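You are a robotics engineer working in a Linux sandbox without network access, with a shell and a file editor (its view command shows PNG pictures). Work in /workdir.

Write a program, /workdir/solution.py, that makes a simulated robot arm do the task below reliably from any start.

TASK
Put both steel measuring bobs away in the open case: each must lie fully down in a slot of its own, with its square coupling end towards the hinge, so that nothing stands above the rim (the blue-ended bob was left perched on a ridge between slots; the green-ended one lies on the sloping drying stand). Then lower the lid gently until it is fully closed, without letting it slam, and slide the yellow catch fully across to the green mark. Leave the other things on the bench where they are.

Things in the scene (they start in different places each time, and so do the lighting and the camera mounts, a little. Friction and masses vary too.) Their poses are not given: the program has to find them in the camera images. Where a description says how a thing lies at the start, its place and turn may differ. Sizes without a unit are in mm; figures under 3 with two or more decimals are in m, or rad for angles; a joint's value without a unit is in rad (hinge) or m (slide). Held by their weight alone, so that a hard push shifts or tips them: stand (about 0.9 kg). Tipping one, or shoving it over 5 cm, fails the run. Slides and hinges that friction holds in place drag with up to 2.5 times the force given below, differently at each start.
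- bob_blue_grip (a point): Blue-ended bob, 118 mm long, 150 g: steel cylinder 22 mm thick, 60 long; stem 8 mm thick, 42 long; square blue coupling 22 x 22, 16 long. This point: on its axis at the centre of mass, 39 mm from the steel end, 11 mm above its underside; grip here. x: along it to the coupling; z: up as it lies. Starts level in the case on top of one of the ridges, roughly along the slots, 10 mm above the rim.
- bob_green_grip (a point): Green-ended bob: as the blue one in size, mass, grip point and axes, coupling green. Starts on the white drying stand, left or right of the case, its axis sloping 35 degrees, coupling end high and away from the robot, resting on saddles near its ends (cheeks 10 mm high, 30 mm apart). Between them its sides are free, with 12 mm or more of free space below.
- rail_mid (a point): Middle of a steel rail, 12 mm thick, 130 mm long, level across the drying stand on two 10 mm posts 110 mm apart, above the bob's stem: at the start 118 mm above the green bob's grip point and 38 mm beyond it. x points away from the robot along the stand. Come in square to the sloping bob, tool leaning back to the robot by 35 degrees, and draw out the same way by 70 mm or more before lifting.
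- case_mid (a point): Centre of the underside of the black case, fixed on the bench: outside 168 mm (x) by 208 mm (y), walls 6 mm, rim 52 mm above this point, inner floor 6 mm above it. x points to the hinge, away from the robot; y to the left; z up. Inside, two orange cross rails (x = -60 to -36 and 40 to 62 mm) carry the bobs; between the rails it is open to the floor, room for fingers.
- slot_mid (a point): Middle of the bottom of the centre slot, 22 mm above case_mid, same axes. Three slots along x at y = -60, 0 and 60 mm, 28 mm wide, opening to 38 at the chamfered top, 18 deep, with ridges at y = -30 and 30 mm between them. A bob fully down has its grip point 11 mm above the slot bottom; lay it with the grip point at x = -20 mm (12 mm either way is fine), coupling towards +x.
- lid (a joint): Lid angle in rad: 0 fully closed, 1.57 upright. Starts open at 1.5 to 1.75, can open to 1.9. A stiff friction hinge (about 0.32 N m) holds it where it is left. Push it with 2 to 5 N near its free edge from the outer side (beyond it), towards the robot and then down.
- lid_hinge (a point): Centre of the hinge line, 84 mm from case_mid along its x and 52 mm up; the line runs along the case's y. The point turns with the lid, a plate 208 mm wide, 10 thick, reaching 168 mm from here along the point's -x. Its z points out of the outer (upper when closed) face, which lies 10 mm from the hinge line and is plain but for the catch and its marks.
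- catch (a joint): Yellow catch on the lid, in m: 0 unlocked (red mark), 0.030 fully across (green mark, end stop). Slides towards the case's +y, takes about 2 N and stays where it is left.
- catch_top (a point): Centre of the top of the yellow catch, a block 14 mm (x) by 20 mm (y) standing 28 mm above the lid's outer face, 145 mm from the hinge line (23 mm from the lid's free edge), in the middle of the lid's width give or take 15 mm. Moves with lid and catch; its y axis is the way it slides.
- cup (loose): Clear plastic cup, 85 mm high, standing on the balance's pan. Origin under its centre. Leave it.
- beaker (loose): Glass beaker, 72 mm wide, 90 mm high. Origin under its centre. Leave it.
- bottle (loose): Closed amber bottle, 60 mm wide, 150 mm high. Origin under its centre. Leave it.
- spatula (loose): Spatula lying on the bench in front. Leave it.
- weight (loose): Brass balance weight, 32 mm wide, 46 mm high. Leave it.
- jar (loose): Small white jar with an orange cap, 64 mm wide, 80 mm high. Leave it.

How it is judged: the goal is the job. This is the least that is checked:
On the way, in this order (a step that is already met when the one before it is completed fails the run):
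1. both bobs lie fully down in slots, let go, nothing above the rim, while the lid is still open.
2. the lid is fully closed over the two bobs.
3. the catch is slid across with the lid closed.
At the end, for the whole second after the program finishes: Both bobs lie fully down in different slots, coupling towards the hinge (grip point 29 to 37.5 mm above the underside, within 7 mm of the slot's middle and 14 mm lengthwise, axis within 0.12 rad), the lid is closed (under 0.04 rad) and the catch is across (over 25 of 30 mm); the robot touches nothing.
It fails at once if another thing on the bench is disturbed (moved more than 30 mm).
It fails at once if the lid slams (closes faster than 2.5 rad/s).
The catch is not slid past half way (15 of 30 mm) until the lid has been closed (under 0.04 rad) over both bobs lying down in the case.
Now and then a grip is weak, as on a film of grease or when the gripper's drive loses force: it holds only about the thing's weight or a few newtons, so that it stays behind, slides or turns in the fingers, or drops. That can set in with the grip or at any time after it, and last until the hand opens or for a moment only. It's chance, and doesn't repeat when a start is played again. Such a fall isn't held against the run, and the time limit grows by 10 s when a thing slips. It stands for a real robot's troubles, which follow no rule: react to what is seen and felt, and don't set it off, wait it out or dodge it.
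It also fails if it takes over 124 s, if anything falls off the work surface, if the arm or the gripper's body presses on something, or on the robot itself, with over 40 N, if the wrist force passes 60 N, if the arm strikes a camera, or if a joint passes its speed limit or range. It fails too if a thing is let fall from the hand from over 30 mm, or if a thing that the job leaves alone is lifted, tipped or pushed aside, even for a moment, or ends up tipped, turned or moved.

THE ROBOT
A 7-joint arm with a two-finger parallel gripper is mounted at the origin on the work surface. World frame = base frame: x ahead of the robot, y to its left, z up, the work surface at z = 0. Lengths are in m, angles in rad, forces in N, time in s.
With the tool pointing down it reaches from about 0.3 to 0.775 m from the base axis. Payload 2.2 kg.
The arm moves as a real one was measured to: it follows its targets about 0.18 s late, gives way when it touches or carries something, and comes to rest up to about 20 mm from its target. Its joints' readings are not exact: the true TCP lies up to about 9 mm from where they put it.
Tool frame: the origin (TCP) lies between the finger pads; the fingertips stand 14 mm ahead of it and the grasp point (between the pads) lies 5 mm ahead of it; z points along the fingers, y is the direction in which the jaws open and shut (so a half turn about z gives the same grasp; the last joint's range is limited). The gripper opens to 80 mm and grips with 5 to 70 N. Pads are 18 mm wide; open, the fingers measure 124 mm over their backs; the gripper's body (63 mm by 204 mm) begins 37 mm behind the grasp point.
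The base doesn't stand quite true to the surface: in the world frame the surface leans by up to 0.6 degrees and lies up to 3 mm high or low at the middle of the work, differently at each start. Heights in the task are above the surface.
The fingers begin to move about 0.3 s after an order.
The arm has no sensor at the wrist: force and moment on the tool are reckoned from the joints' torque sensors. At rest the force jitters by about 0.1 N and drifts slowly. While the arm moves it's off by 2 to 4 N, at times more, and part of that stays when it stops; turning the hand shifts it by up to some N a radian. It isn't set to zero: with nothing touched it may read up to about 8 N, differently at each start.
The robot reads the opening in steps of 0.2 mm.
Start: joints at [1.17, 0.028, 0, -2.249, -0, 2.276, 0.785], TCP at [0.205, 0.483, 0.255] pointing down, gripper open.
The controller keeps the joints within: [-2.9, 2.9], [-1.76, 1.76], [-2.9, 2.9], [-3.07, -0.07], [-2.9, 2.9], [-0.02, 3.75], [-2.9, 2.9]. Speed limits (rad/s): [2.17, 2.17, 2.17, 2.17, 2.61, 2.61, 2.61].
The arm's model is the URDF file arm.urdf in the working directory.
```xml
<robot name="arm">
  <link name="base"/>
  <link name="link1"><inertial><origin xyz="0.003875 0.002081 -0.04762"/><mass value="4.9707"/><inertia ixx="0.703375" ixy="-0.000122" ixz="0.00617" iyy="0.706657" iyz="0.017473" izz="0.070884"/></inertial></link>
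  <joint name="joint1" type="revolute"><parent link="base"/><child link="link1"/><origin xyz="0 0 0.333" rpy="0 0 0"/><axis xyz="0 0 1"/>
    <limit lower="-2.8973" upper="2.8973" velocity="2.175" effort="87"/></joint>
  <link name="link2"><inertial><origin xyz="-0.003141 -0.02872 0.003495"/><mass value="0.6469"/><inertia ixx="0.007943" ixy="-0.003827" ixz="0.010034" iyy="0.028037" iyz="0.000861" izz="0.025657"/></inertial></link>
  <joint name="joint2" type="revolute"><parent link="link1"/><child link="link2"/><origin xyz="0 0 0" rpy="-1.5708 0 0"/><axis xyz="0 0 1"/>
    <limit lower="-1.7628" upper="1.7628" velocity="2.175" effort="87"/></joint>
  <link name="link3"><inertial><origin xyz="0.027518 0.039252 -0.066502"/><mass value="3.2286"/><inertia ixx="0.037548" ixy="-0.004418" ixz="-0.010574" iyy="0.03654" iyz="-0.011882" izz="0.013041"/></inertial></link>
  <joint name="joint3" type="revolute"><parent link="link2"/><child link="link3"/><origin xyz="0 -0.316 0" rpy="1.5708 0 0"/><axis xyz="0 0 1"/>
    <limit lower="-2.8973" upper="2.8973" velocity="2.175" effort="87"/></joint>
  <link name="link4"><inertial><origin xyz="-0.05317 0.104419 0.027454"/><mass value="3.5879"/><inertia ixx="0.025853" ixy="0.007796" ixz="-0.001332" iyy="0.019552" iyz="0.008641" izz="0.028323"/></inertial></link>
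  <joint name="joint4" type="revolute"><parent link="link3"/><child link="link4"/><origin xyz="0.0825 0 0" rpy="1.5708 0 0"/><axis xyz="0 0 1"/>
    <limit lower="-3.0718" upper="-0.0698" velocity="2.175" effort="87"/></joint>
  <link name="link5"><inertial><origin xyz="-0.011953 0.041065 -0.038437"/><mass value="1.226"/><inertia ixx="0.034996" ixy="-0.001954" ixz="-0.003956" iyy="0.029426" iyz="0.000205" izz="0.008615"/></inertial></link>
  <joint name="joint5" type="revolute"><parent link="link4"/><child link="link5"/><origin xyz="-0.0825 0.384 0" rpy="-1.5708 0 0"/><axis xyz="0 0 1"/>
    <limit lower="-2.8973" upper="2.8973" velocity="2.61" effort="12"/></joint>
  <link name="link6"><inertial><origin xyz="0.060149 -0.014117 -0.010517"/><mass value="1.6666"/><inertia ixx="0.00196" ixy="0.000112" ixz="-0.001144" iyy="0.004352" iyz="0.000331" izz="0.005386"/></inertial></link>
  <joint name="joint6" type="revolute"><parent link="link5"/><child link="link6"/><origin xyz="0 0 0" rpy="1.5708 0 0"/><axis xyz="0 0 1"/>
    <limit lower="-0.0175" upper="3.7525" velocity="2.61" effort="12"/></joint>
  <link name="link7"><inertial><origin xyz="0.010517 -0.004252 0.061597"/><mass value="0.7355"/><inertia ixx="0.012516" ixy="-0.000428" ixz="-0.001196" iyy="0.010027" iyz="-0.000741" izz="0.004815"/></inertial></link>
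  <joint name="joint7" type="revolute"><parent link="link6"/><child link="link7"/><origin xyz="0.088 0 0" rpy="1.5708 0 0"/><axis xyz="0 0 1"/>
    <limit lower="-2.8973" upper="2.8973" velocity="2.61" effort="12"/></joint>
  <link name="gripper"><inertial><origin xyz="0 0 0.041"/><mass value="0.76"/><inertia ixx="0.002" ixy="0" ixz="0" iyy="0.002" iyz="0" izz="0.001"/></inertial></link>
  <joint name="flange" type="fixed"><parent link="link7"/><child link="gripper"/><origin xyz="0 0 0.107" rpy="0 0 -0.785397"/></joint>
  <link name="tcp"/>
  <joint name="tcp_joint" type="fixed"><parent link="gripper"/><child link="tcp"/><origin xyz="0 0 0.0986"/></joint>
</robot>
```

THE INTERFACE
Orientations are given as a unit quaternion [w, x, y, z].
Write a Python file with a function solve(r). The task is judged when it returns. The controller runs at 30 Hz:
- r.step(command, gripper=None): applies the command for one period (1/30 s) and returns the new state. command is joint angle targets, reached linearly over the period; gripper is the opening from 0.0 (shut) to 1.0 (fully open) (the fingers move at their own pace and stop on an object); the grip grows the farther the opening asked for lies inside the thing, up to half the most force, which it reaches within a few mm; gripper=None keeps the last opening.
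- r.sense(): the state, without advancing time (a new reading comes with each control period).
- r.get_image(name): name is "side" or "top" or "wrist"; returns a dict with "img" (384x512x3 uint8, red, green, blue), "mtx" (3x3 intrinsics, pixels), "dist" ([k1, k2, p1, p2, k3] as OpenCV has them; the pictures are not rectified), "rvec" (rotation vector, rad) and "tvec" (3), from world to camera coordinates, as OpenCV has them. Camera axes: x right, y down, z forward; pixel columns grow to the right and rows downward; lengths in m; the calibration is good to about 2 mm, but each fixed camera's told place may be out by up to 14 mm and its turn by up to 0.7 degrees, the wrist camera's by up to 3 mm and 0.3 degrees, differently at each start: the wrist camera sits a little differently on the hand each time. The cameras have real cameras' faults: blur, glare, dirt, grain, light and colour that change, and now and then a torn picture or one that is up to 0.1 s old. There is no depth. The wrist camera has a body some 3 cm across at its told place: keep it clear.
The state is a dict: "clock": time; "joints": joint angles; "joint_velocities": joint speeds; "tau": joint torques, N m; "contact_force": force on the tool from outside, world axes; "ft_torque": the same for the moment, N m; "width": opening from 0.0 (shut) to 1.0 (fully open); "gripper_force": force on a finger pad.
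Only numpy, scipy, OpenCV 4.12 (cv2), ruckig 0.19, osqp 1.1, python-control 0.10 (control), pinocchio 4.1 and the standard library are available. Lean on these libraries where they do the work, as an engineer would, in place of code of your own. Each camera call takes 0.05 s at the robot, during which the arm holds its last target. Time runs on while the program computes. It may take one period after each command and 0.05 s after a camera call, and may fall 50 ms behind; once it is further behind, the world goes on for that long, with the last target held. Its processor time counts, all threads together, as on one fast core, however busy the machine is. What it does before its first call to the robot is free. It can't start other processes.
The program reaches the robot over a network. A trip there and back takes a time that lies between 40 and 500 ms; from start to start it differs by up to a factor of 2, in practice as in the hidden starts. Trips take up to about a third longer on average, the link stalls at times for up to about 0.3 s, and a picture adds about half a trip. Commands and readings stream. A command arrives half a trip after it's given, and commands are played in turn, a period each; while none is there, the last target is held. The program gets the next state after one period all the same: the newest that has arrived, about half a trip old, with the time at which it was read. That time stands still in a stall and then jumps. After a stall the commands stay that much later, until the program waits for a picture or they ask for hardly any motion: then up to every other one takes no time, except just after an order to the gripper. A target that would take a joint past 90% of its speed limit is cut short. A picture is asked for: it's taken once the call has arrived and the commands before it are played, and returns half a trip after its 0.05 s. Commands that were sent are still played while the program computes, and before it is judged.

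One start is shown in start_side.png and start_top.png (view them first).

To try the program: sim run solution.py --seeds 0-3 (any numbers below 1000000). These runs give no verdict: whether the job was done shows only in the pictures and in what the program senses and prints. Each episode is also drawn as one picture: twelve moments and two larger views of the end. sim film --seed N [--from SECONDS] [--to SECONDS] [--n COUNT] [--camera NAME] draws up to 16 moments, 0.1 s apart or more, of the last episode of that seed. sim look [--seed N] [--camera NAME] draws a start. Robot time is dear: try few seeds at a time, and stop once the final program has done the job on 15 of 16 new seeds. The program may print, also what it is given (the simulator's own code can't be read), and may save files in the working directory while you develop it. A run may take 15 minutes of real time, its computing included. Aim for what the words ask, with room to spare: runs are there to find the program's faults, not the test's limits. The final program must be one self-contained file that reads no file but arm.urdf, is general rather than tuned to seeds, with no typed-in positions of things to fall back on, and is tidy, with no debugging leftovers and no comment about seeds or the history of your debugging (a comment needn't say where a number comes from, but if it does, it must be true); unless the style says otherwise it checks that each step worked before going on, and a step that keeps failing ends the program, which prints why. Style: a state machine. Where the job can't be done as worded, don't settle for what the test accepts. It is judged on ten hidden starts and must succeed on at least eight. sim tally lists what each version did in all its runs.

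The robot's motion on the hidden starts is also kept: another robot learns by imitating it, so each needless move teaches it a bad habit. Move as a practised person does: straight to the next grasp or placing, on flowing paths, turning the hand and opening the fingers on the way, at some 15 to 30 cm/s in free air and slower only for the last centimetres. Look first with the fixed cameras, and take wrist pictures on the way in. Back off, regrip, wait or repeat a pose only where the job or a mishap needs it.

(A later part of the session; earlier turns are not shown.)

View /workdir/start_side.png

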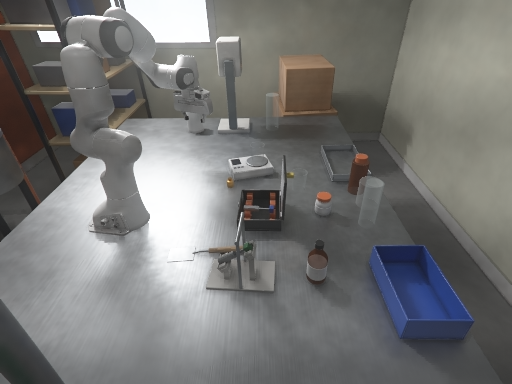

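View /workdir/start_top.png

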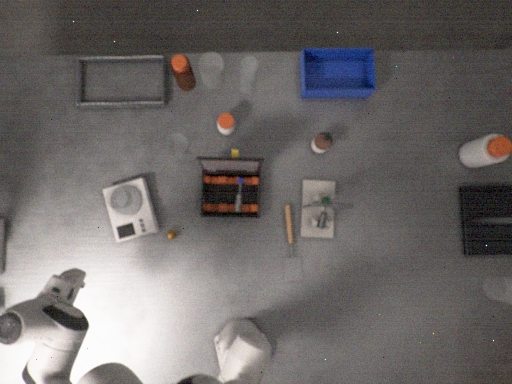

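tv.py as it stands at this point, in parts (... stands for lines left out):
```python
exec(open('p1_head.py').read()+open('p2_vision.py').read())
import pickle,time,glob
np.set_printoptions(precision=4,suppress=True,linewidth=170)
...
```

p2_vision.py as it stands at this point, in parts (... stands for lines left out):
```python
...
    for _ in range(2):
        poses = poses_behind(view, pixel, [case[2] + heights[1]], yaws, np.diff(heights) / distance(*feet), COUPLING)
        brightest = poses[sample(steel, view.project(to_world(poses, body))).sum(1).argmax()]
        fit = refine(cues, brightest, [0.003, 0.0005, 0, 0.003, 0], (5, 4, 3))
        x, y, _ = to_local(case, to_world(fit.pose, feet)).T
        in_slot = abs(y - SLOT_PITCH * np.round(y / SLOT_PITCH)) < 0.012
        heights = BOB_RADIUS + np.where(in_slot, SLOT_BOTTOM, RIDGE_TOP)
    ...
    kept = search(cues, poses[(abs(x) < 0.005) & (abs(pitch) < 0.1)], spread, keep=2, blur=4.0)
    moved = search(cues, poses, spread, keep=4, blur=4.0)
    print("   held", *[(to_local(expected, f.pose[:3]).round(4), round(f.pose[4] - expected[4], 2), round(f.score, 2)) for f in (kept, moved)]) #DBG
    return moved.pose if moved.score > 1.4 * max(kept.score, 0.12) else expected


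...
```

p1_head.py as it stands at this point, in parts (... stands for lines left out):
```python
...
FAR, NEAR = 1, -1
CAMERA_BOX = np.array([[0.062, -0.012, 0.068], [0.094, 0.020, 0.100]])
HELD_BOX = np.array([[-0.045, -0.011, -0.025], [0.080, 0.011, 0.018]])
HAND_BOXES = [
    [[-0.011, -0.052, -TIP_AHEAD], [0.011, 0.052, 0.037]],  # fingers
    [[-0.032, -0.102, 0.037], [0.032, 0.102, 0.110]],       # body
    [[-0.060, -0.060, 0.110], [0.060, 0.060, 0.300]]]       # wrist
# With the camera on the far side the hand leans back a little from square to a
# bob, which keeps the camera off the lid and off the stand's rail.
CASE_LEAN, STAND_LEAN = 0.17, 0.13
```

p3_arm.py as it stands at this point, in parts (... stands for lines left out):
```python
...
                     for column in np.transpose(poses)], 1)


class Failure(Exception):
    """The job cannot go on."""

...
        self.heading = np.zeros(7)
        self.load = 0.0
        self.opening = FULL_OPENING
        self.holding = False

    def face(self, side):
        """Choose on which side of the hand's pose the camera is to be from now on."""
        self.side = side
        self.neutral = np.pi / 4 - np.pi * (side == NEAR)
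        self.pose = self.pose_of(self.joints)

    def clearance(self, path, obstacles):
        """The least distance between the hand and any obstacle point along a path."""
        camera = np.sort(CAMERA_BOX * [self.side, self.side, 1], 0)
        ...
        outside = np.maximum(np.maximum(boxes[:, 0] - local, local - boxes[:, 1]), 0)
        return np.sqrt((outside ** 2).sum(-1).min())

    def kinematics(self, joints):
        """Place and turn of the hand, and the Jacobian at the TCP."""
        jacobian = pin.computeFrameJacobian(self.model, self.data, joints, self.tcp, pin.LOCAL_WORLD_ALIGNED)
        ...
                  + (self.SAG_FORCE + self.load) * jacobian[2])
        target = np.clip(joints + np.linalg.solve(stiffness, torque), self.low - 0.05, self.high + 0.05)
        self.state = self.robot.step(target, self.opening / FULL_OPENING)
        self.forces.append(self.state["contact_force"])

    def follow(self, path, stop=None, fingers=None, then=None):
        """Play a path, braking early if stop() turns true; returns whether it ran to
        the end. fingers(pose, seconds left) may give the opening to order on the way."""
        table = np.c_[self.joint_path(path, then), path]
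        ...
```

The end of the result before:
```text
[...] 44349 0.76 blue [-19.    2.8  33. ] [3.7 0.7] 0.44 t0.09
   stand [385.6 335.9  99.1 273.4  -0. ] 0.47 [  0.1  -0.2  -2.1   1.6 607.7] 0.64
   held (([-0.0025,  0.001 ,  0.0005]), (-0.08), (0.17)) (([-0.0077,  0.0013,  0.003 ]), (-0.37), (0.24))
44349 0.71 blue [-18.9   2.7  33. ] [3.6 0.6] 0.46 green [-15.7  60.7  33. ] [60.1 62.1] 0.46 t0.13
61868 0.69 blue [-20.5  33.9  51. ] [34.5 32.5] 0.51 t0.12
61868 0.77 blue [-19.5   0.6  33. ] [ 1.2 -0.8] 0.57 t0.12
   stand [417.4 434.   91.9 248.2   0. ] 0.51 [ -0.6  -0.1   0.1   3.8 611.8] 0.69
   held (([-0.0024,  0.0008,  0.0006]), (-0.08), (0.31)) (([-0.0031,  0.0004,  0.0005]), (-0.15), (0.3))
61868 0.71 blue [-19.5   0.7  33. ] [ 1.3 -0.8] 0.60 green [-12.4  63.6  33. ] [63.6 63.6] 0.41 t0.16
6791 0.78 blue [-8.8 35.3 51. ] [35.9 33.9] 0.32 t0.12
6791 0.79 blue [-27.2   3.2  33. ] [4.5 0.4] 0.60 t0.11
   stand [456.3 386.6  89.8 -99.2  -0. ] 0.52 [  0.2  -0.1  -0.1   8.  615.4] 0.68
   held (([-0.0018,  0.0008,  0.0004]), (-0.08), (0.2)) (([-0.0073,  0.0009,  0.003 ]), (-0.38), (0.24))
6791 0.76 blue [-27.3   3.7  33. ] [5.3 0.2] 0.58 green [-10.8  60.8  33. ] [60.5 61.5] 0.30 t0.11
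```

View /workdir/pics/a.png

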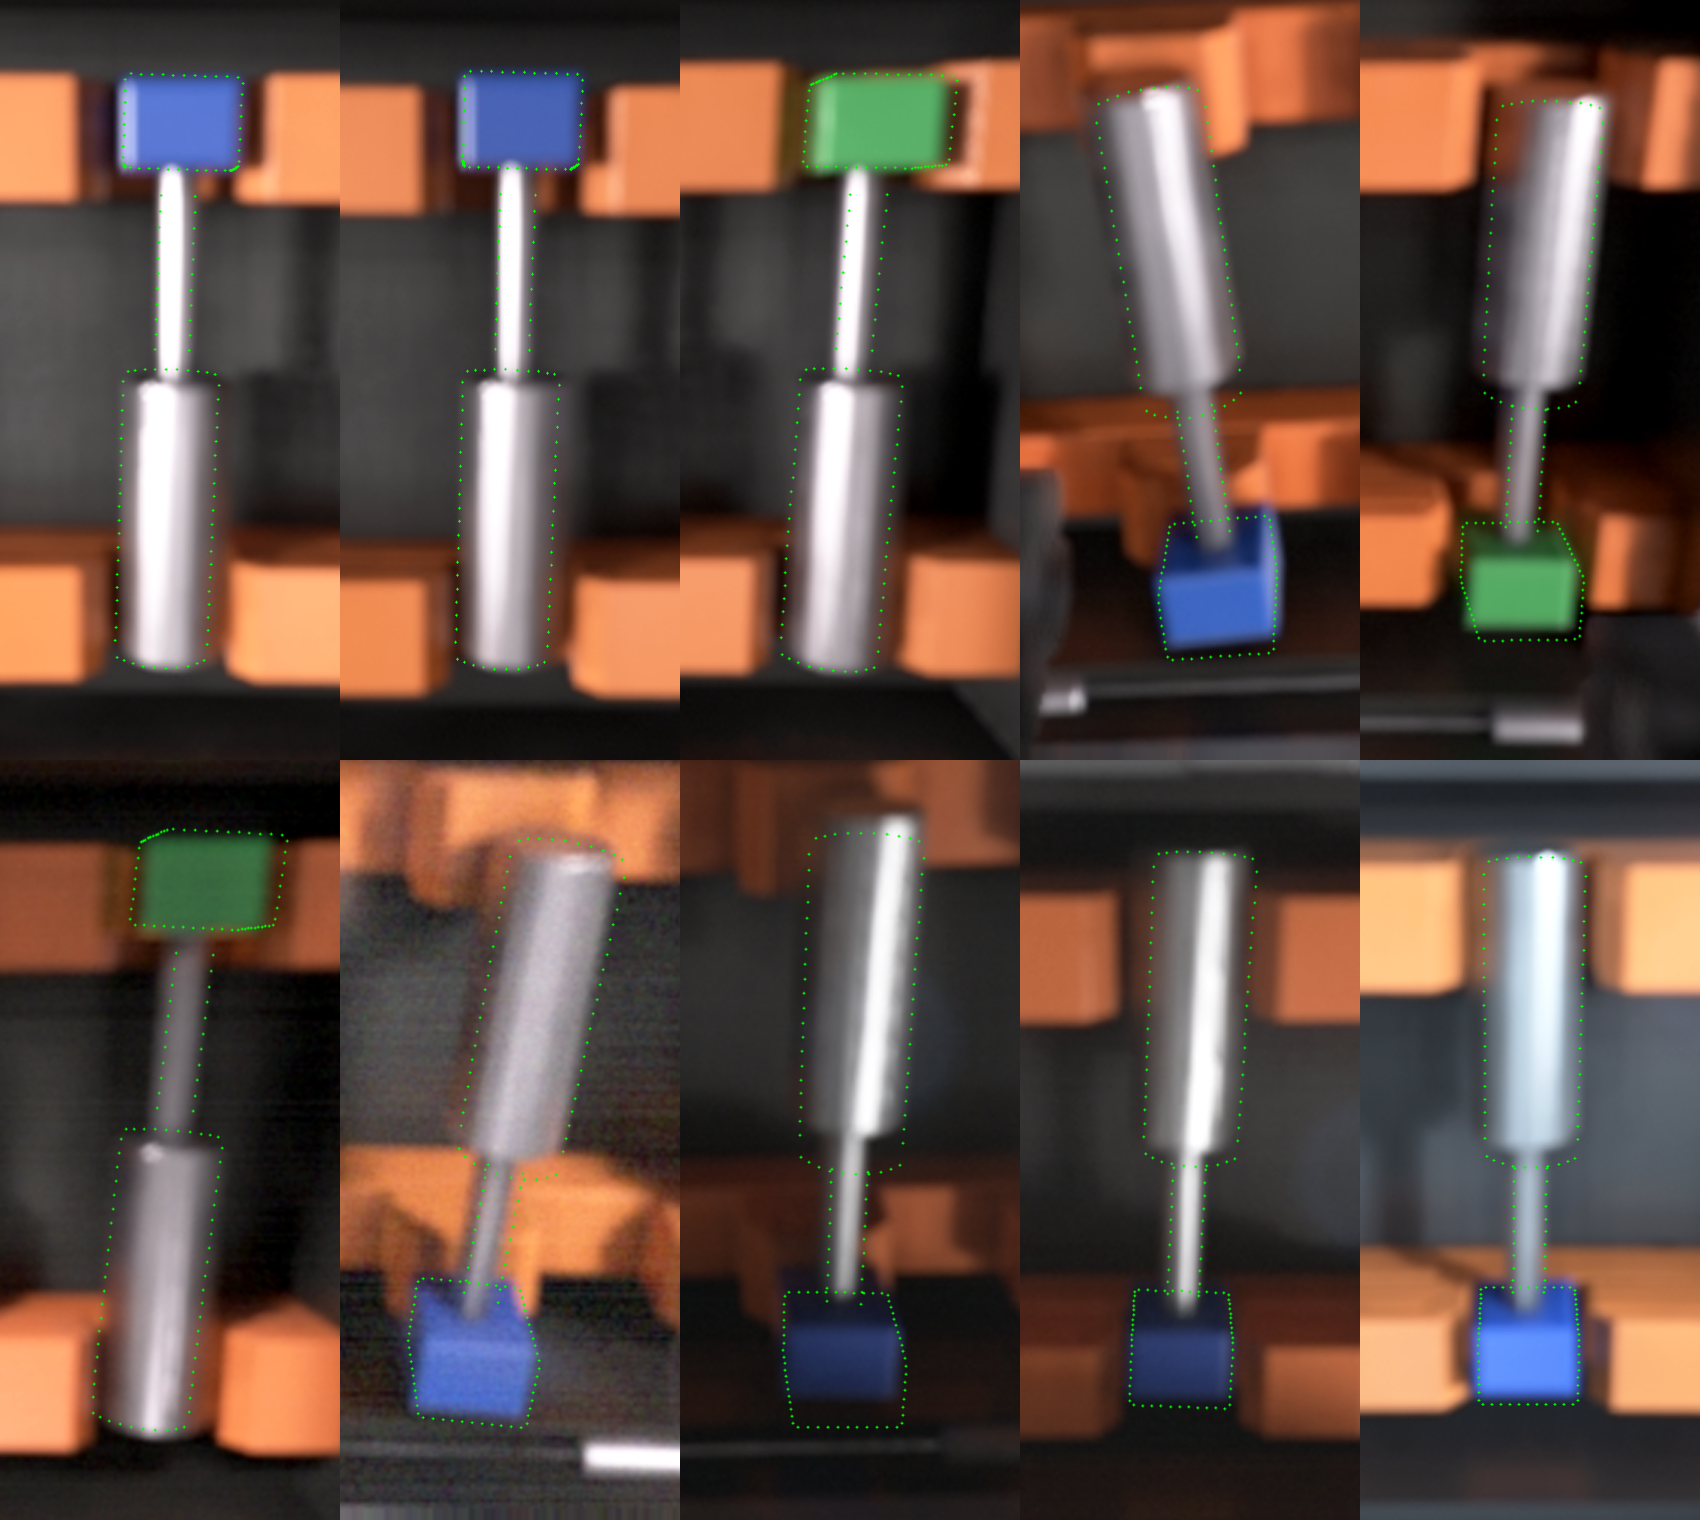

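```bash
cd /workdir; python3 - <<'E'
from ed import *
sub('p2_vision.py',("""        fit = refine(cues, brightest, [0.003, 0.0005, 0, 0.003, 0], (5, 4, 3))
""","""        slid = np.array([offset(brightest, x) for x in np.arange(-0.012, 0.009, 0.001)])
        fit = search(cues, slid, [0.001, 0.001, 0, 0.003, 0], keep=1, blur=1.0, reaches=(4, 3))
"""),("moved.score > 1.4 *","moved.score > 1.7 *"))
between('p1_head.py','HAND_BOXES = [','# With the camera','''FINGER_BOXES = np.array([[[-0.010, 0, -TIP_AHEAD], [0.010, 0.015, 0.015]],   # from the pad outwards
                         [[-0.011, 0, 0.015], [0.011, 0.021, 0.037]]])
BODY_BOXES = np.array([[[-0.032, -0.102, 0.037], [0.032, 0.102, 0.110]],
                       [[-0.060, -0.060, 0.110], [0.060, 0.060, 0.300]]])
''')
between('p3_arm.py','    def clearance','    def kinematics','')
sub('p3_arm.py',("class Failure",'''def clearance(path, obstacles, side, opening, holding=False):
    """The least distance between the hand and any obstacle point along a path."""
    finger = FINGER_BOXES + [0, opening / 2, 0]
    boxes = np.sort([*BODY_BOXES, *finger, *finger * [1, -1, 1], CAMERA_BOX * [side, side, 1]] + [HELD_BOX] * holding, 1)
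    local = ((obstacles - path[:, None, :3]) @ rotation(path[:, 3], path[:, 4]))[:, :, None]
    outside = np.maximum(np.maximum(boxes[:, 0] - local, local - boxes[:, 1]), 0)
    return np.sqrt((outside ** 2).sum(-1).min())


class Failure'''))
E
cat > p4_job.py <<'E'
# --------------------------------------------------------------------- job

WIDE, READY, NARROW, STRADDLE = 0.060, 0.044, 0.031, 0.054  # finger openings
PUSH_RADIUS = 0.150                                         # of the fingertips on the lid
GOOD_BOB, GOOD_CASE, GOOD_STAND = 0.28, 0.45, 0.28          # least edge scores
FIRM_GRIP = 12.0                                            # N
TRIES = 4

Grip = namedtuple("Grip", "pose side opening")


def lean_for(side, slope=0.0):
    """How far the hand leans back from square to a bob of this slope."""
    if side == NEAR:
        return 0.0
    return STAND_LEAN if slope > 0.4 else CASE_LEAN


class Job:
    """The state machine: each state is a method that returns the next state."""

    def __init__(self, robot):
        self.arm = Arm(robot)
        self.case = self.stand = self.lid_angle = None
        self.colour = self.bob = None  # the bob being dealt with, and where it was last
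        self.grip = self.target = None  # the hand's poses for taking it and for laying it down
        self.look_again = None         # the state that found it
        self.fetched = {"blue"}        # the bobs that ought to be in the case by now
        self.slots = {}                # colour: slot, of the bobs seen lying fully down
        self.way_out = []              # legs with which the next move has to begin
        self.setbacks = Counter()

    def run(self):
        state = self.survey
        while state:
            self.say(state.__name__)
            state = state()
        self.say("done: both bobs are in the case, the lid is closed and the catch is across")

    def say(self, text):
        print(f"{self.arm.state['clock']:5.1f} s  {text}")

    def setback(self, reason):
        """Note that a step went wrong, and return how often it has."""
        self.say(f"  {reason}")
        self.setbacks[reason] += 1
        if self.setbacks[reason] >= TRIES:
            raise Failure(f"{reason} ({TRIES} times)")
        return self.setbacks[reason]

    # Geometry.

    def stand_points(self):
        edges = [line([RAIL_X, -RAIL_HALF, RAIL_Z], [RAIL_X, RAIL_HALF, RAIL_Z], 0.015)]
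        edges += [line([RAIL_X, y, -0.06], [RAIL_X, y, RAIL_Z + 0.015], 0.015) for y in (-POST_Y - 0.005, POST_Y + 0.005)]
        edges += [line([x, y, -0.06], [x, y, top], 0.015) for x, top in ((-0.03, -0.015), (0.065, 0.05)) for y in (-0.02, 0.02)]
        return to_world(self.stand, np.concatenate(edges)[:, 0])

    def lid_points(self):
        radius, y = grid([0.04, 0.07, 0.1, 0.135, LID_LENGTH], np.linspace(-CASE_Y, CASE_Y, 9)).T
        return to_world(self.case, on_lid(self.lid_angle + 0 * y, radius, -LID_THICKNESS, y))

    def case_points(self):
        x, y = CASE_X - WALL / 2, CASE_Y - WALL / 2
        edges = [line([s * x, -y, RIM], [s * x, y, RIM], 0.01) for s in (-1, 1)]
        edges += [line([-x, s * y, RIM], [x, s * y, RIM], 0.01) for s in (-1, 1)]
        ridges = grid(np.ravel(RAILS), np.add.outer([-0.09, -0.03, 0.03, 0.09], [-0.01, 0, 0.01]).ravel(), [RIDGE_TOP])
        return to_world(self.case, np.vstack([np.concatenate(edges)[:, 0], ridges]))

    def slot_of(self, bob):
        """The slot (-1, 0 or 1) in which a bob on the rails lies fully down, or None."""
        grip, coupling = to_local(self.case, to_world(bob, [[0, 0, 0], COUPLING]))
        slot = int(np.clip(round(coupling[1] / SLOT_PITCH), -1, 1))
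        errors = np.r_[grip - [SEAT_X, slot * SLOT_PITCH, SEAT_Z], coupling[1] - slot * SLOT_PITCH]
        self.say(f"  off seat {slot}: {(errors * 1000).round(1)}") #DBG
        return slot if (abs(errors) < [0.011, 0.007, 0.003, 0.006]).all() else None

    def free_seat(self):
        """Where the bob is to lie: in the middle slot, else in the one on the stand's
        side unless the hand would come close to the stand there."""
        side = np.sign(to_local(self.case, self.stand[:3])[1])
        seats = [offset(self.case, SEAT_X, slot * SLOT_PITCH, SEAT_Z)
                 for slot in (0, side, -side) if slot not in self.slots.values()]
        return max(seats, key=lambda seat: min(clearance(seat[None], self.stand_points(), FAR, READY), 0.03))

    def choose_grip(self, bob, sides):
        """The grip nearest to the plain one for which the hand has room."""
        obstacles = np.vstack([self.stand_points(), self.lid_points(), self.case_points()])
        bearing = np.arctan2(bob[1], bob[0])
        options = grid([READY, NARROW], [0, 0.006, -0.006, 0.012], [0, 0.003, 0.006], [0, 0.15, -0.15, 0.3, -0.3])
        options = options[np.argsort(abs(options - options[0]) @ [150, 400, 1000, 30], kind="stable")]
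        for side in sides:
            aside = wrap(bob[3] - bearing - 0.8 * side) + 0.8 * side
            if not -1.7 < side * aside < 3.3:  # beyond the last joint's range
                continue
            for opening, along, up, lean in options:
                pose = offset(bob, along, 0, up, bob[4] + lean_for(side, bob[4]) + lean)
                pose[3] = bearing + aside
                way_in = pose + np.outer([0, 0.02, 0.05], offset(bob, z=1.0) - bob)
                if clearance(way_in, obstacles, side, opening) > 0.002:
                    return Grip(pose, side, opening)
        return None

    def laying_pose(self, seat, hand, bob):
        """The hand's pose that puts a bob, held like this, on its seat, as nearly as
        the rim and the near rail allow."""
        pose = offset(seat, pitch=np.clip(hand[4] - bob[4], -0.05, 0.25))
        pose[:3] -= rotation(*pose[3:]) @ to_local(hand, bob[:3])
        behind = to_local(seat, pose[:3])[0]
        return offset(offset(pose, pitch=0.0), max(-behind - 0.002, 0), pitch=pose[4])

    def lid_pose(self, angle):
        """The upright hand astride the catch, the near edge of its fingertips on the lid."""
        x, y, z = on_lid(angle, PUSH_RADIUS, 0.0, -CATCH_Y)
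        return offset(self.case, x + PAD_HALF, y, z + TIP_AHEAD)

    # Moving and feeling.

    def travel(self, goal, **options):
        """Leave by the pending way out and go to a pose, arching up or back as
        little as the stand and the lid allow. Empty fingers open on the way."""
        arm, obstacles = self.arm, np.vstack([self.stand_points(), self.lid_points()])
        way_out, self.way_out = self.way_out, []
        start = way_out[-1][0] if way_out else arm.pose

        def room(path):
            return clearance(path, obstacles, arm.side, WIDE, arm.holding)

        wanted = min(0.035, room(np.array([start, goal])) - 0.003)
        share = np.linspace(0, 1, 21)[:, None]
        arches = sorted(grid([0, 0.03, 0.06, 0.1], [0, 0.03, 0.06, 0.1, 0.15]), key=lambda arch: arch @ [1.5, 1])
        arcs = [start + share * (goal - start) + np.sin(np.pi * share) * [-back, 0, up, 0, 0] for back, up in arches]
        arc = next((arc for arc in arcs if room(arc) >= wanted), None)
        if arc is None:
            arc = max(arcs, key=room)
        if not arm.holding:
            begin, before = arm.pose, max(arm.opening, NARROW)
            options["fingers"] = lambda pose, left: WIDE if distance(pose, begin) > 0.02 else before
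        return arm.move(way_out + [(pose, FAST) for pose in arc[1:]], **options)

    def turn_hand(self, side):
        """Have the camera on this side from the next move on."""
        before = self.arm.pose
        self.arm.face(side)
        if abs(self.arm.pose[3] - before[3]) > 1:
            self.way_out = [(np.r_[pose[:3], self.arm.pose[3:]], speed) for pose, speed in self.way_out]

    def face_stand(self):
        """The last joint's range lets the hand lean over a stand on the left only with
        the camera on the near side, and over one on the right with it on the far side."""
        self.turn_hand(NEAR if self.stand[1] > 0 else FAR)

    def jam_test(self, limit=16.0):
        """A test for having run into something from now on."""
        rest = self.arm.force()
        return lambda: np.linalg.norm(self.arm.force() - rest) > limit

    def hand_empty(self):
        return self.arm.width() < 0.014

    def let_go(self, opening):
        self.arm.opening, self.arm.holding = opening, False
        if not self.arm.hold(2.5, lambda: self.arm.width() > 0.025):
            raise Failure("the fingers do not open")

    # States.

    def survey(self):
        """Find the case, its lid and the stand with the top camera."""
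        view = View(self.arm.robot.get_image("top"))
        case = find_case(view)
        stand = find_stand(view, case.pose)
        if case.score < 0.3 or stand.score < 0.55:
            self.setback("the top camera does not show the case and the stand")
            return self.survey
        self.case, self.stand = case.pose, stand.pose
        self.lid_angle = find_lid_angle(view, self.case) or LID_WIDEST
        self.say(f"  case {self.case.round(3)} {case.score:.2f}, stand {self.stand.round(3)} {stand.score:.2f}, lid {self.lid_angle:.2f}") #DBG
        self.face_stand()
        return self.inspect

    def inspect(self):
        """Look into the case, see which bobs lie fully down, and choose what to do next."""
        self.travel(offset(self.case, -0.025, 0, 0.175, lean_for(self.arm.side)))
        view = self.arm.look()
        case = fit_case(view, self.case)
        if case.score < GOOD_CASE:
            self.setback("the wrist camera does not show the case")
            return self.inspect
        self.case, self.slots, astray = case.pose, {}, {}
        self.say(f"  case {case.pose.round(4)} {case.score:.2f}") #DBG
        for colour in sorted(self.fetched):
            bob = find_bob_on_rails(view, colour, self.case)
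            self.say(f"  {colour} {bob and round(bob.score, 2)}") #DBG
            if bob is None or bob.score < GOOD_BOB:
                astray[colour] = None
            elif (slot := self.slot_of(bob.pose)) is None:
                astray[colour] = bob.pose
            else:
                self.slots[colour] = slot
        if not astray:
            return self.close_lid if len(self.slots) == 2 else self.view_stand
        self.colour, self.bob = astray.popitem()
        if self.bob is None:
            self.bob = self.case
            return self.inspect if self.setback(f"the {self.colour} bob is not on the rails") == 1 else self.seek
        if self.target is not None:
            self.setback(f"the {self.colour} bob is not down in a slot")
        self.grip, self.look_again = self.choose_grip(self.bob, [self.arm.side]), self.inspect
        return self.approach if self.grip else self.seek

    def view_stand(self):
        """Come up to the green bob, square to its slope, and measure it."""
        self.face_stand()
        side, slope = self.arm.side, [0, 0, 0, 0, SLOPE]
        self.colour, self.bob = "green", self.stand + slope
        pitch = SLOPE + lean_for(side, SLOPE)
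        self.travel(offset(self.bob, 0.015, 0, 0.11, pitch), then=offset(self.bob, pitch=pitch))
        view = self.arm.look()
        stand = fit_stand(view, self.stand)
        if stand and stand.score > GOOD_STAND:
            bob = refine(bob_cues(view, "green"), stand.pose + slope, [0.003, 0.003, 0.003, 0.05, 0.02], (6, 4, 3))
            self.say(f"  stand {stand.pose.round(4)} {stand.score:.2f} bob {((bob.pose - stand.pose - slope) * 1000).round(1)} {bob.score:.2f}") #DBG
            if bob.score > GOOD_BOB:
                self.stand, self.bob = stand.pose, stand.pose + slope
                self.grip, self.look_again = Grip(offset(self.bob, pitch=pitch), side, READY), self.view_stand
                return self.approach
        return self.view_stand if self.setback("the green bob is not on its saddles") == 1 else self.seek

    def approach(self):
        """Come in square to the bob; the fingers are told to close just before arriving."""
        grip, normal = self.grip, offset(self.bob, z=1.0) - self.bob
        legs = [(grip.pose + 0.045 * normal, 0.2), (grip.pose + 0.012 * normal, MEDIUM), (grip.pose, SLOW)]
        if self.arm.move(legs, stop=self.jam_test(), fingers=lambda pose, left: grip.opening if left > 0.25 else 0.0):
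            return self.grasp
        self.setback(f"the hand is blocked on its way to the {self.colour} bob")
        return self.back_off

    def grasp(self):
        """Close the fingers and make sure that they hold the bob firmly."""
        arm = self.arm
        arm.opening = 0.0
        arm.hold(2.0, lambda: arm.width() < 0.023)
        arm.hold(0.5, lambda: arm.state["gripper_force"] > FIRM_GRIP or self.hand_empty())
        self.say(f"  grip {arm.width():.4f} {arm.state['gripper_force']:.1f} err {(1000 * to_local(self.grip.pose, arm.measured()[:3])).round(1)} rel {(1000 * to_local(self.bob, self.grip.pose[:3])).round(1)} {self.grip.pose[4] - self.bob[4]:.2f} {self.grip.opening}") #DBG
        if self.hand_empty() or arm.width() > 0.032:
            self.setback(f"the fingers missed the {self.colour} bob")
            return self.back_off
        if arm.state["gripper_force"] < FIRM_GRIP:
            self.setback(f"the grip on the {self.colour} bob is weak")
            self.let_go(NARROW)
            return self.grasp
        arm.holding = True
        return self.carry

    def back_off(self):
        """Open the fingers and leave the way the hand came, to look at the bob again."""
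        self.let_go(self.grip.opening)
        self.way_out = [(self.arm.pose + 0.05 * (offset(self.bob, z=1.0) - self.bob), MEDIUM)]
        return self.look_again

    def carry(self):
        """Bring the bob over a free slot; after a long way, see how it sits in the fingers."""
        arm, bob, grip, seat = self.arm, self.bob, self.grip.pose, self.free_seat()
        self.target = self.laying_pose(seat, grip, bob)
        if self.look_again == self.inspect:
            height = self.case[2] + RIDGE_TOP + BOB_RADIUS + 0.012
            self.way_out = [(raised(grip, height - bob[2]), 0.08), (raised(self.target, height - seat[2]), 0.1)]
            return self.place
        normal = offset(bob, z=1.0) - bob
        self.way_out = [(grip + 0.015 * normal, 0.08), (grip + 0.075 * normal, 0.2),
                        (grip + 0.11 * normal - [0, 0, 0, 0, 0.13 * bob[4]], 0.2)]
        lean = lean_for(arm.side)
        if not self.travel(offset(seat, -0.1 * lean, 0, 0.075, 1.25 * lean), stop=self.hand_empty):
            return self.dropped
        view = arm.look()
        if self.hand_empty():
            return self.dropped
        hand = arm.measured()
        expected = offset(hand, *to_local(grip, bob[:3]), hand[4] + bob[4] - grip[4])
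        self.target = self.laying_pose(seat, hand, fit_held_bob(view, self.colour, expected))
        self.way_out = [(raised(self.target, 0.04), MEDIUM)]
        return self.place

    def place(self):
        """Lower the bob into its slot and let go."""
        arm, goal, jammed = self.arm, self.target, self.jam_test()
        legs = self.way_out + [(raised(goal, 0.018), 0.1), (raised(goal, 0.004), SLOW), (raised(goal, -0.004), TOUCH)]
        arm.move(legs, stop=lambda: jammed() or self.hand_empty(), fingers=lambda pose, left: 0.0 if left > 0.2 else NARROW)
        if self.hand_empty():
            self.say(f"  the {self.colour} bob slipped out over the case")
        self.let_go(NARROW)
        self.say(f"  release err {(1000 * to_local(self.case, arm.measured()[:3] - goal[:3] + self.case[:3])).round(1)}") #DBG
        self.fetched.add(self.colour)
        self.way_out = [(raised(arm.pose, 0.045), MEDIUM)]
        return self.inspect

    def dropped(self):
        """The fingers have closed on nothing on the way: decide where to look."""
        self.setback(f"the {self.colour} bob slipped out")
        self.arm.holding = False
        where = self.arm.lost_at
        if distance(where, self.bob) < 0.05:
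            return self.look_again
        if (abs(to_local(self.case, where[:3])[:2]) < [CASE_X, CASE_Y]).all():
            self.fetched.add(self.colour)
            return self.inspect
        self.bob = where
        return self.seek

    def seek(self):
        """Find a stray bob from high above where it was last, then from close by."""
        arm, floor = self.arm, self.case[2]
        bench = grid([0.2, 0.78], [-0.6, 0.6], [floor, floor + 0.1])
        self.travel(np.r_[self.bob[0] - 0.03 * arm.side, self.bob[1], floor + 0.26, 0.0, 0.25 * arm.side])
        views = [arm.look()]
        pixel = views[0].blob(self.colour, bench, 2 * BOB_RADIUS)
        if pixel is None:
            view = arm.look("top" if self.setback(f"the {self.colour} bob is out of sight") % 2 else "side")
            pixel = view.blob(self.colour, bench, 2 * BOB_RADIUS)
            if pixel is not None:
                self.bob = np.r_[view.at_height(pixel, floor + 0.02), 0, 0]
            return self.seek
        self.bob = find_bob(views, self.colour, pixel, floor).pose
        self.say(f"  rough {self.bob.round(3)}") #DBG
        self.hover_over(offset(self.bob, pitch=0.0))
        views.append(arm.look())
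        pixel = views[1].blob(self.colour, to_world(self.bob, COUPLING + grid(*[[-0.04, 0.04]] * 3)), 2 * BOB_RADIUS)
        bob = None if pixel is None else find_bob(views, self.colour, pixel, floor)
        self.say(f"  fine {bob and (bob.pose.round(3), round(bob.score, 2))}") #DBG
        if bob is None or bob.score < GOOD_BOB:
            self.setback(f"it is not clear how the {self.colour} bob lies")
            return self.seek
        self.bob = bob.pose
        self.grip, self.look_again = self.choose_grip(self.bob, [arm.side, -arm.side]), self.seek
        if self.grip is None:
            raise Failure(f"the {self.colour} bob lies where the hand has no room to grip it")
        if self.grip.side != arm.side or abs(self.grip.pose[3] - arm.pose[3]) > 0.5:
            self.hover_over(self.bob)
        return self.approach

    def hover_over(self, bob):
        """Go above a bob, as low as there is room, turned as for gripping it."""
        side = self.arm.side
        grip = self.choose_grip(bob, [side, -side]) or Grip(np.r_[bob[:3], 0, 0], side, READY)
        self.turn_hand(grip.side)
        obstacles = np.vstack([self.stand_points(), self.lid_points()])
        poses = [raised(grip.pose, height) for height in (0.13, 0.17, 0.21, 0.25)]
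        self.travel(max(poses, key=lambda pose: min(clearance(pose[None], obstacles, grip.side, WIDE), 0.025)))

    def close_lid(self):
        """Reach over the lid and push it round its hinge until it is down."""
        arm, case = self.arm, self.case
        start = self.lid_angle + 0.1
        hook, shut = self.lid_pose(start), self.lid_pose(0.0)
        top = RIM + LID_LENGTH + TIP_AHEAD + 0.028
        edge = on_lid(self.lid_angle, LID_LENGTH, -LID_THICKNESS)[0]
        legs = [(offset(case, edge - 0.065, -CATCH_Y, top, 0.6 * lean_for(arm.side)), FAST),
                (raised(hook, case[2] + top - hook[2]), 0.22), (hook, MEDIUM)]
        legs += [(self.lid_pose(angle), SLOW if angle > start - 0.15 or angle < 0.12 else MEDIUM)
                 for angle in np.linspace(start, 0.02, 25)[1:]]
        rest = arm.force()

        def pressed():
            return arm.measured()[2] < shut[2] + 0.003 and (arm.force() - rest)[2] > 6.0

        arm.move(legs + [(raised(shut, -0.010), TOUCH)], stop=self.jam_test(22.0), fingers=lambda pose, left: STRADDLE)
        while not arm.hold(0.8, pressed):
            self.setback("the lid does not close")
            arm.move([(raised(arm.pose, -0.004), TOUCH)])
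        self.say(f"  lid err {(1000 * to_local(shut, arm.measured()[:3])).round(1)} {(arm.force() - rest).round(1)}") #DBG
        return self.latch

    def latch(self):
        """Slide the catch across with the inside of one finger, then look at it."""
        arm = self.arm
        start = raised(self.lid_pose(0.0), 0.007)
        end = offset(start, y=STRADDLE / 2 - CATCH_HALF + 2 * CATCH_Y)
        overtravel = 0.009 + 0.003 * self.setbacks["the catch is not across"]
        way_in = [(raised(start, 0.035), MEDIUM)] if arm.pose[2] > start[2] else []
        arm.move(way_in + [(start, 0.1), (offset(end, y=-0.004), SLOW), (offset(end, y=overtravel), 0.03),
                           (offset(end, y=overtravel + 0.001), 0.005), (offset(end, 0, -0.008, 0.004), 0.1),
                           (offset(end, 0, -0.016, 0.07), MEDIUM)])
        catch = find_catch(arm.look(), self.case)
        self.say(f"  catch {catch}") #DBG
        if catch is None or catch < CATCH_Y - 0.003:
            self.setback("the catch is not across")
            return self.latch
        return None


def solve(r):
    try:
        Job(r).run()
    except Failure as reason:
        print(f"Stopped: {reason}")
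E
python3 - <<'E'
from ed import *
sub('p3_arm.py',("        self.holding = False\n","        self.holding = False\n        self.held_at = None  # where the hand last had something between its fingers\n"),
("""        self.forces.append(self.state["contact_force"])
""","""        self.forces.append(self.state["contact_force"])
        if self.holding and self.width() > 0.018:
            self.held_at = self.measured()
"""))
sub('p4_job.py',("lost_at","held_at"),("        arm.holding = True\n","        arm.holding, arm.held_at = True, arm.measured()\n"))
E
cat > inj.py <<'E'

# dev only: imitate slips by overriding the gripper order / offsetting the grip
_solve2=solve
def solve(r):
    MODE=__MODE__
    class W:
        n=None; done=False
        def sense(s): return r.sense()
        def get_image(s,n): return r.get_image(n)
        def step(s,q,g=None):
            j=W.job
            if j.colour==MODE[1] and j.arm.holding and not s.done and MODE[0]=='drop':
                if s.n is None and distance(j.arm.pose,j.bob)>MODE[2]: s.n=0
                if s.n is not None:
                    s.n+=1; g=0.33; s.done=s.n>9
            return r.step(q,g)
    init=Job.__init__
    def init3(self,rb): W.job=self; init(self,rb)
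    Job.__init__=init3
    if MODE[0]=='off':
        ap=Job.approach; st={}
        def approach(self):
            if self.colour==MODE[1] and not st:
                st['x']=1; true=self.grip; self.grip=true._replace(pose=offset(self.bob,MODE[2],pitch=true.pose[4]+MODE[3])); n=ap(self); self.grip=true; return n
            return ap(self)
        Job.approach=approach
    _solve2(W())
E
cat > run.sh <<'E'
# usage: run.sh seeds [mode]
f=dev.py; if [ -n "$2" ]; then (cat dev.py; sed "s/__MODE__/$2/" inj.py) > devi.py; f=devi.py; fi
sim run $f --seeds $1 | grep -v ' s  \(survey\|approach\|grasp\|carry\|place\|close_lid\|latch\)$' | grep -v 'printed:\|drawn' | sed 's/np.float64//g;s/array//g;s/  peaks (.*): /  /'
E
sh build.sh; OMP_NUM_THREADS=1 python3 fitall.py | grep blue; sh run.sh 10-15
```

```text
10435 0.63 blue [-12.9 -26.6  51. ] [-28.1 -23. ] 0.47 t0.17
10435 0.75 blue [-24.3   2.4  33. ] [3.4 0.3] 0.58 t0.16
10435 0.71 blue [-23.9   2.4  33. ] [3.3 0.2] 0.57 green [-11.7  62.4  33. ] [61.5 64.5] 0.53 t0.15
10435 0.71 blue [-23.9   2.4  33. ] [3.3 0.3] 0.56 green [-10.8  63.3  33. ] [63.4 63.3] 0.52 t0.15
191 0.84 blue [-15.4 -33.4  51. ] [-31.7 -37.7] 0.25 t0.14
191 0.85 blue [-17.4   0.3  33. ] [0.3 0.3] 0.47 t0.15
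191 0.81 blue [-17.6  -0.3  33. ] [-0.6  0.4] 0.50 green [-17.5 -59.8  33. ] [-58.9 -61.9] 0.48 t0.16
21651 0.77 blue [-13.  35.  51.] [35.9 32.9] 0.33 t0.15
21651 0.71 blue [-17.5   0.4  33. ] [ 1. -1.] 0.53 t0.17
21651 0.66 blue [-18.5  -1.7  33. ] [-2.  -0.9] 0.57 green [-15.7 -58.3  33. ] [-56.6 -62.6] 0.49 t0.18
21651 0.67 blue [-17.5  -0.8  33. ] [-0.8 -0.8] 0.52 green [-17.1 -60.2  33. ] [-60.2 -60.1] 0.43 t0.20
24775 0.80 blue [-19.  -26.4  51. ] [-24.3 -31.3] 0.53 t0.16
24775 0.80 blue [-17.7   0.3  33. ] [ 1.2 -1.8] 0.54 t0.14
24775 0.79 blue [-14.9   1.6  33. ] [ 2.5 -0.5] 0.53 t0.14
24775 0.74 blue [-14.7   1.2  33. ] [ 2.1 -0.9] 0.52 green [-19.8 -60.3  33. ] [-59.4 -62.4] 0.56 t0.17
25223 0.69 blue [-17.  -30.6  51. ] [-32.4 -26.3] 0.49 t0.12
25223 0.76 blue [-19.9   1.1  33. ] [1.4 0.4] 0.52 t0.13
25223 0.73 blue [-20.1   1.1  33. ] [1.4 0.4] 0.52 green [-11.8  58.3  33. ] [57.4 60.4] 0.53 t0.18
26752 0.78 blue [-23.1 -27.4  51. ] [-28. -26.] 0.57 t0.14
26752 0.83 blue [-17.8   4.9  33. ] [5.8 2.8] 0.49 t0.13
26752 0.80 blue [-17.6   4.9  33. ] [5.8 2.7] 0.52 green [-16.5  64.3  33. ] [64. 65.] 0.60 t0.12
40540 0.74 blue [-15.1 -31.2  51. ] [-33.  -26.9] 0.54 t0.11
40540 0.77 blue [-19.    2.6  33. ] [3.5 0.5] 0.56 t0.10
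40540 0.73 blue [-18.9   1.8  33. ] [2.4 0.4] 0.57 green [-17.4  58.7  33. ] [57.8 60.8] 0.52 t0.16
44349 0.62 blue [-11.6  36.1  51. ] [38.5 30.5] 0.39 t0.14
44349 0.76 blue [-19.6   2.8  33. ] [3.7 0.7] 0.46 t0.09
44349 0.71 blue [-19.    2.7  33. ] [3.6 0.6] 0.46 green [-16.9  60.5  33. ] [60.  61.9] 0.52 t0.11
61868 0.69 blue [-21.   33.7  51. ] [34.3 32.3] 0.52 t0.10
61868 0.77 blue [-19.7   0.4  33. ] [ 1.  -1.1] 0.57 t0.12
61868 0.71 blue [-19.7   0.4  33. ] [ 1. -1.] 0.60 green [-15.9  63.2  33. ] [63.2 63.2] 0.60 t0.18
6791 0.78 blue [-15.3  35.3  51. ] [35.9 33.9] 0.46 t0.18
6791 0.79 blue [-27.7   3.1  33. ] [4.3 0.3] 0.63 t0.14
6791 0.76 blue [-27.7   3.5  33. ] [ 5. -0.] 0.61 green [-17.1  60.2  33. ] [59.9 60.9] 0.48 t0.19
seed 10: ran (30.17 s, 0.56 s of it while the program computed)
  {'wrist_N': 13.84, 'joint_speed': 0.61}
      0.0 s    case [ 0.56  -0.096  0.    -0.18   0.   ] 0.57, stand [0.444 0.308 0.087 0.    0.   ] 1.31, lid 1.78
      0.0 s  inspect
      3.7 s    case [ 0.5782 -0.1054  0.0056 -0.1479  0.    ] 0.66
      3.7 s    blue 0.42
      3.7 s    off seat -1: [ 5.3 34.7 18.  29. ]
      5.9 s    grip 0.0212 34.9 err [-1.8 -0.7 -0.1] rel [0. 0. 0.] 0.00 0.044
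      7.8 s    release err [-0.9 -0.2  9.8]
      7.8 s  inspect
      9.4 s    case [ 0.5783 -0.1058  0.0057 -0.1472  0.    ] 0.78
      9.4 s    blue 0.5
      9.4 s    off seat 0: [ 0.6  0.1  0.  -1.3]
      9.4 s  view_stand
     12.3 s    stand [ 0.4504  0.3074  0.0946 -0.0029 -0.    ] 0.53 bob [-0.7  0.1 -0.4  5.4  2.2] 0.69
     14.2 s    grip 0.0212 33.4 err [ 0.1 -0.8  0.3] rel [0. 0. 0.] 0.00 0.044
       held (([-0.0049, -0.0006,  0.0004]), (-0.07), (0.26)) (([-0.0059, -0.0008,  0.0012]), (-0.15), (0.28))
     19.4 s    release err [-1.5  0.1  1.9]
     19.4 s  inspect
     21.0 s    case [ 0.5783 -0.1058  0.0057 -0.1469  0.    ] 0.73
     21.0 s    blue 0.52
     21.0 s    off seat 0: [ 0.6 -0.5 -0.  -1.2]
     21.0 s    green 0.56
     21.0 s    off seat 1: [-1.4 -1.9 -0.  -0.5]
     25.5 s    lid err [-2.3  1.4 -0.5] [-3.7  2.4 10.7]
     28.8 s    catch 0.015448342124285211
     28.8 s  done: both bobs are in the case, the lid is closed and the catch is across
    rec 44704
seed 11: ran (29.52 s, 0.61 s of it while the program computed)
  {'wrist_N': 10.86, 'joint_speed': 0.61}
      0.0 s    case [ 0.564 -0.008  0.    -0.22   0.   ] 0.55, stand [ 0.52   0.28   0.087 -0.06   0.   ] 0.91, lid 1.52
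      0.0 s  inspect
      3.6 s    case [ 0.5907 -0.0088  0.0023 -0.2005  0.    ] 0.64
      3.6 s    blue 0.45
      3.6 s    off seat 1: [  1.4 -31.   18.  -28.9]
      5.7 s    grip 0.0212 35.0 err [-1.6 -1.3 -0.1] rel [0. 0. 0.] 0.00 0.044
      7.7 s    release err [-1.4 -1.  -0.3]
      7.7 s  inspect
      9.4 s    case [ 0.5911 -0.0095  0.0032 -0.199   0.    ] 0.74
      9.4 s    blue 0.48
      9.4 s    off seat 0: [-1.5  4.   0.   1.1]
      9.4 s  view_stand
     12.0 s    stand [ 0.5423  0.2878  0.0899 -0.0621  0.    ] 0.45 bob [-0.1 -0.1 -0.6 14.8 -2.4] 0.63
     13.9 s    grip 0.0210 35.0 err [-0.3 -0.8  0. ] rel [0. 0. 0.] -0.00 0.044
       held (([-0.0031, -0.    , -0.0003]), (-0.08), (0.23)) (([-0.0055,  0.0005,  0.0013]), (-0.23), (0.28))
     18.8 s    release err [-1.9  1.7 -0.8]
     18.8 s  inspect
     20.5 s    case [ 0.5911 -0.0096  0.0031 -0.1987  0.    ] 0.69
     20.5 s    blue 0.45
     20.5 s    off seat 0: [-1.4  3.8  0.   1. ]
     20.5 s    green 0.54
     20.5 s    off seat 1: [-0.8  3.   0.   5.1]
     24.9 s    lid err [-4.1  3.  -1.8] [-6.1  0.1  9.2]
     28.0 s    catch 0.016693276889916703
     28.0 s  done: both bobs are in the case, the lid is closed and the catch is across
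    rec 8102
seed 12: ran (28.75 s, 0.57 s of it while the program computed)
  {'wrist_N': 11.4, 'joint_speed': 0.61}
      0.0 s    case [ 0.504  0.04   0.    -0.14   0.   ] 0.47, stand [ 0.544  0.32   0.087 -0.06   0.   ] 1.10, lid 1.75
      0.0 s  inspect
      3.4 s    case [ 0.5142  0.0273  0.0079 -0.1369  0.    ] 0.71
      3.4 s    blue 0.52
      3.4 s    off seat -1: [ 0.2 30.9 18.  27.4]
      5.4 s    grip 0.0212 34.5 err [-1.7 -0.9 -0.1] rel [0. 0. 0.] 0.00 0.044
      7.5 s    release err [-1.2 -1.  -0.3]
      7.5 s  inspect
      9.1 s    case [ 0.5145  0.0267  0.0079 -0.1363  0.    ] 0.81
      9.1 s    blue 0.6
      9.1 s    off seat 0: [-0.2  1.4  0.   0.7]
      9.1 s  view_stand
     11.4 s    stand [ 0.5408  0.3135  0.0919 -0.0217 -0.    ] 0.46 bob [ 0.4 -0.1  0.6  3.3  1.2] 0.61
     13.2 s    grip 0.0212 33.4 err [-0.4 -0.9 -0. ] rel [0. 0. 0.] 0.00 0.044
       held (([-0.0018, -0.    ,  0.0003]), (-0.08), (0.27)) (([-0.0053,  0.0004,  0.0015]), (-0.3), (0.35))
     17.8 s    release err [-0.9 -1.  -1.4]
     17.8 s  inspect
     19.5 s    case [ 0.5144  0.0267  0.008  -0.1359  0.    ] 0.76
     19.5 s    blue 0.63
     19.5 s    off seat 0: [-0.1  1.4 -0.   0.7]
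     19.5 s    green 0.51
     19.5 s    off seat 1: [ 1.8 -1.6 -0.  -0.9]
     24.1 s    lid err [-2.4  1.9 -4. ] [-5.   1.1  9.6]
     27.3 s    catch 0.016647189581038148
     27.3 s  done: both bobs are in the case, the lid is closed and the catch is across
    rec 24969
seed 13: ran (28.52 s, 0.63 s of it while the program computed)
  {'wrist_N': 10.68, 'joint_speed': 0.61}
      0.0 s    case [ 0.544  0.16   0.    -0.1    0.   ] 0.58, stand [0.392 0.436 0.087 0.    0.   ] 1.05, lid 1.57
      0.0 s  inspect
      3.1 s    case [ 0.5354  0.1457  0.0073 -0.0992  0.    ] 0.76
      3.1 s    blue 0.47
      3.1 s    off seat 0: [  1.1 -27.   18.  -29.8]
      5.0 s    grip 0.0212 34.9 err [-1.1 -1.4 -0.2] rel [0. 0. 0.] 0.00 0.044
      7.0 s    release err [-0.6 -1.3 -0.4]
      7.0 s  inspect
      8.5 s    case [ 0.5353  0.1455  0.0075 -0.0988  0.    ] 0.80
      8.5 s    blue 0.55
      8.5 s    off seat 0: [ 1.2  3.1 -0.   1.7]
      8.5 s  view_stand
     10.7 s    stand [ 0.3748  0.4261  0.0932 -0.0051 -0.    ] 0.46 bob [-0.5  0.1  0.6 -3.3  1.5] 0.62
     12.5 s    grip 0.0210 35.0 err [ 0.  -0.8 -0.4] rel [0. 0. 0.] 0.00 0.044
       held (([-0.0006,  0.0008,  0.    ]), (0.08), (0.23)) (([-0.0023,  0.0011,  0.0006]), (-0.15), (0.24))
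     17.7 s    release err [-0.6 -1.4 -1.8]
     17.7 s  inspect
     19.4 s    case [ 0.5353  0.1455  0.0076 -0.0983  0.    ] 0.75
     19.4 s    blue 0.54
     19.4 s    off seat 0: [ 1.   3.2 -0.   1.7]
     19.4 s    green 0.5
     19.4 s    off seat 1: [ 2.5  0.6 -0.   1.3]
     23.9 s    lid err [-3.3  3.2 -3.1] [-5.3  1.   9.6]
     27.1 s    catch 0.01538361119732993
     27.1 s  done: both bobs are in the case, the lid is closed and the catch is across
    rec 4938
seed 14: ran (31.72 s, 0.62 s of it while the program computed)
  {'wrist_N': 9.15, 'joint_speed': 0.61}
      0.0 s    case [0.56 0.12 0.   0.18 0.  ] 0.59, stand [ 0.42  -0.224  0.087  0.     0.   ] 1.53, lid 1.58
      0.0 s  inspect
      3.4 s    case [0.5722 0.1051 0.006  0.1611 0.    ] 0.70
      3.4 s    blue 0.45
      3.4 s    off seat 0: [ 3.6 30.9 18.  28.1]
      5.5 s    grip 0.0212 35.0 err [-0.6 -0.6  0.5] rel [0. 0. 0.] 0.17 0.044
      7.6 s    release err [-0.4 -0.4  0.2]
      7.6 s  inspect
      9.3 s    case [0.5723 0.1047 0.0058 0.1619 0.    ] 0.71
      9.3 s    blue 0.49
      9.3 s    off seat 0: [-1.1 -0.6 -0.  -1.9]
      9.3 s  view_stand
     12.7 s    stand [ 0.4203 -0.2425  0.0882 -0.0192 -0.    ] 0.60 bob [-0.8  0.1  0.2  8.6 11.7] 0.69
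     14.5 s    grip 0.0212 33.3 err [-0.   0.8  0.8] rel [0. 0. 0.] 0.13 0.044
       held (([-0.0006, -0.0002, -0.0004]), (0.01), (0.57)) (([-0.0006, -0.0002, -0.0004]), (0.01), (0.57))
     20.5 s    release err [-0.8  1.6 -1. ]
     20.5 s  inspect
     22.4 s    case [0.5723 0.1046 0.0057 0.1629 0.    ] 0.65
     22.4 s    blue 0.46
     22.4 s    off seat 0: [-0.8 -0.9  0.  -2.3]
     22.4 s    green 0.44
     22.4 s    off seat -1: [ 1.  -0.6  0.  -3.4]
     26.8 s    lid err [ 0.7  1.6 -2.1] [-4.6  0.3 10.2]
     30.2 s    catch 0.015352064415697019
     30.2 s  done: both bobs are in the case, the lid is closed and the catch is across
    rec 37365
seed 15: ran (30.22 s, 0.5 s of it while the program computed)
  {'wrist_N': 14.22, 'joint_speed': 0.61}
      0.0 s    case [ 0.476  0.008  0.    -0.18   0.   ] 0.56, stand [ 0.508  0.244  0.087 -0.24   0.   ] 0.98, lid 1.62
      0.0 s  inspect
      3.5 s    case [ 0.4877 -0.0036  0.0043 -0.1967  0.    ] 0.58
      3.5 s    blue 0.38
      3.5 s    off seat 0: [ 9.2 30.2 18.  28.1]
      5.6 s    grip 0.0212 33.4 err [-1.5 -1.  -0.1] rel [0. 0. 0.] 0.00 0.044
      7.9 s    release err [-1.3 -0.4 -0.6]
      7.9 s  inspect
      9.8 s    case [ 0.4879 -0.0041  0.0047 -0.1947  0.    ] 0.71
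      9.8 s    blue 0.52
      9.8 s    off seat 0: [-1.2 -0.1  0.  -1.5]
      9.8 s  view_stand
     12.2 s    stand [ 0.5048  0.239   0.0928 -0.2562  0.    ] 0.43 bob [ 0.5 -0.  -0.9 -0.7  1.5] 0.64
     14.0 s    grip 0.0212 33.4 err [-0.2 -0.5  0.1] rel [0. 0. 0.] -0.00 0.044
       held (([-0.003 , -0.0007,  0.0004]), (-0.07), (0.18)) (([-0.0021,  0.0002, -0.0004]), (0.15), (0.21))
     19.3 s    release err [-1.4  0.  -0.3]
     19.3 s  inspect
     21.1 s    case [ 0.4879 -0.0042  0.0045 -0.1952  0.    ] 0.66
     21.1 s    blue 0.51
     21.1 s    off seat 0: [-1.2 -0.5  0.  -1.9]
     21.1 s    green 0.4
     21.1 s    off seat -1: [ 1.4  0.5 -0.  -4.5]
     25.5 s    lid err [-2.6  1.8 -3.8] [-7.4  1.4 12.7]
     28.8 s    catch 0.015397988644381709
     28.8 s  done: both bobs are in the case, the lid is closed and the catch is across
    rec 13193
6 run
```

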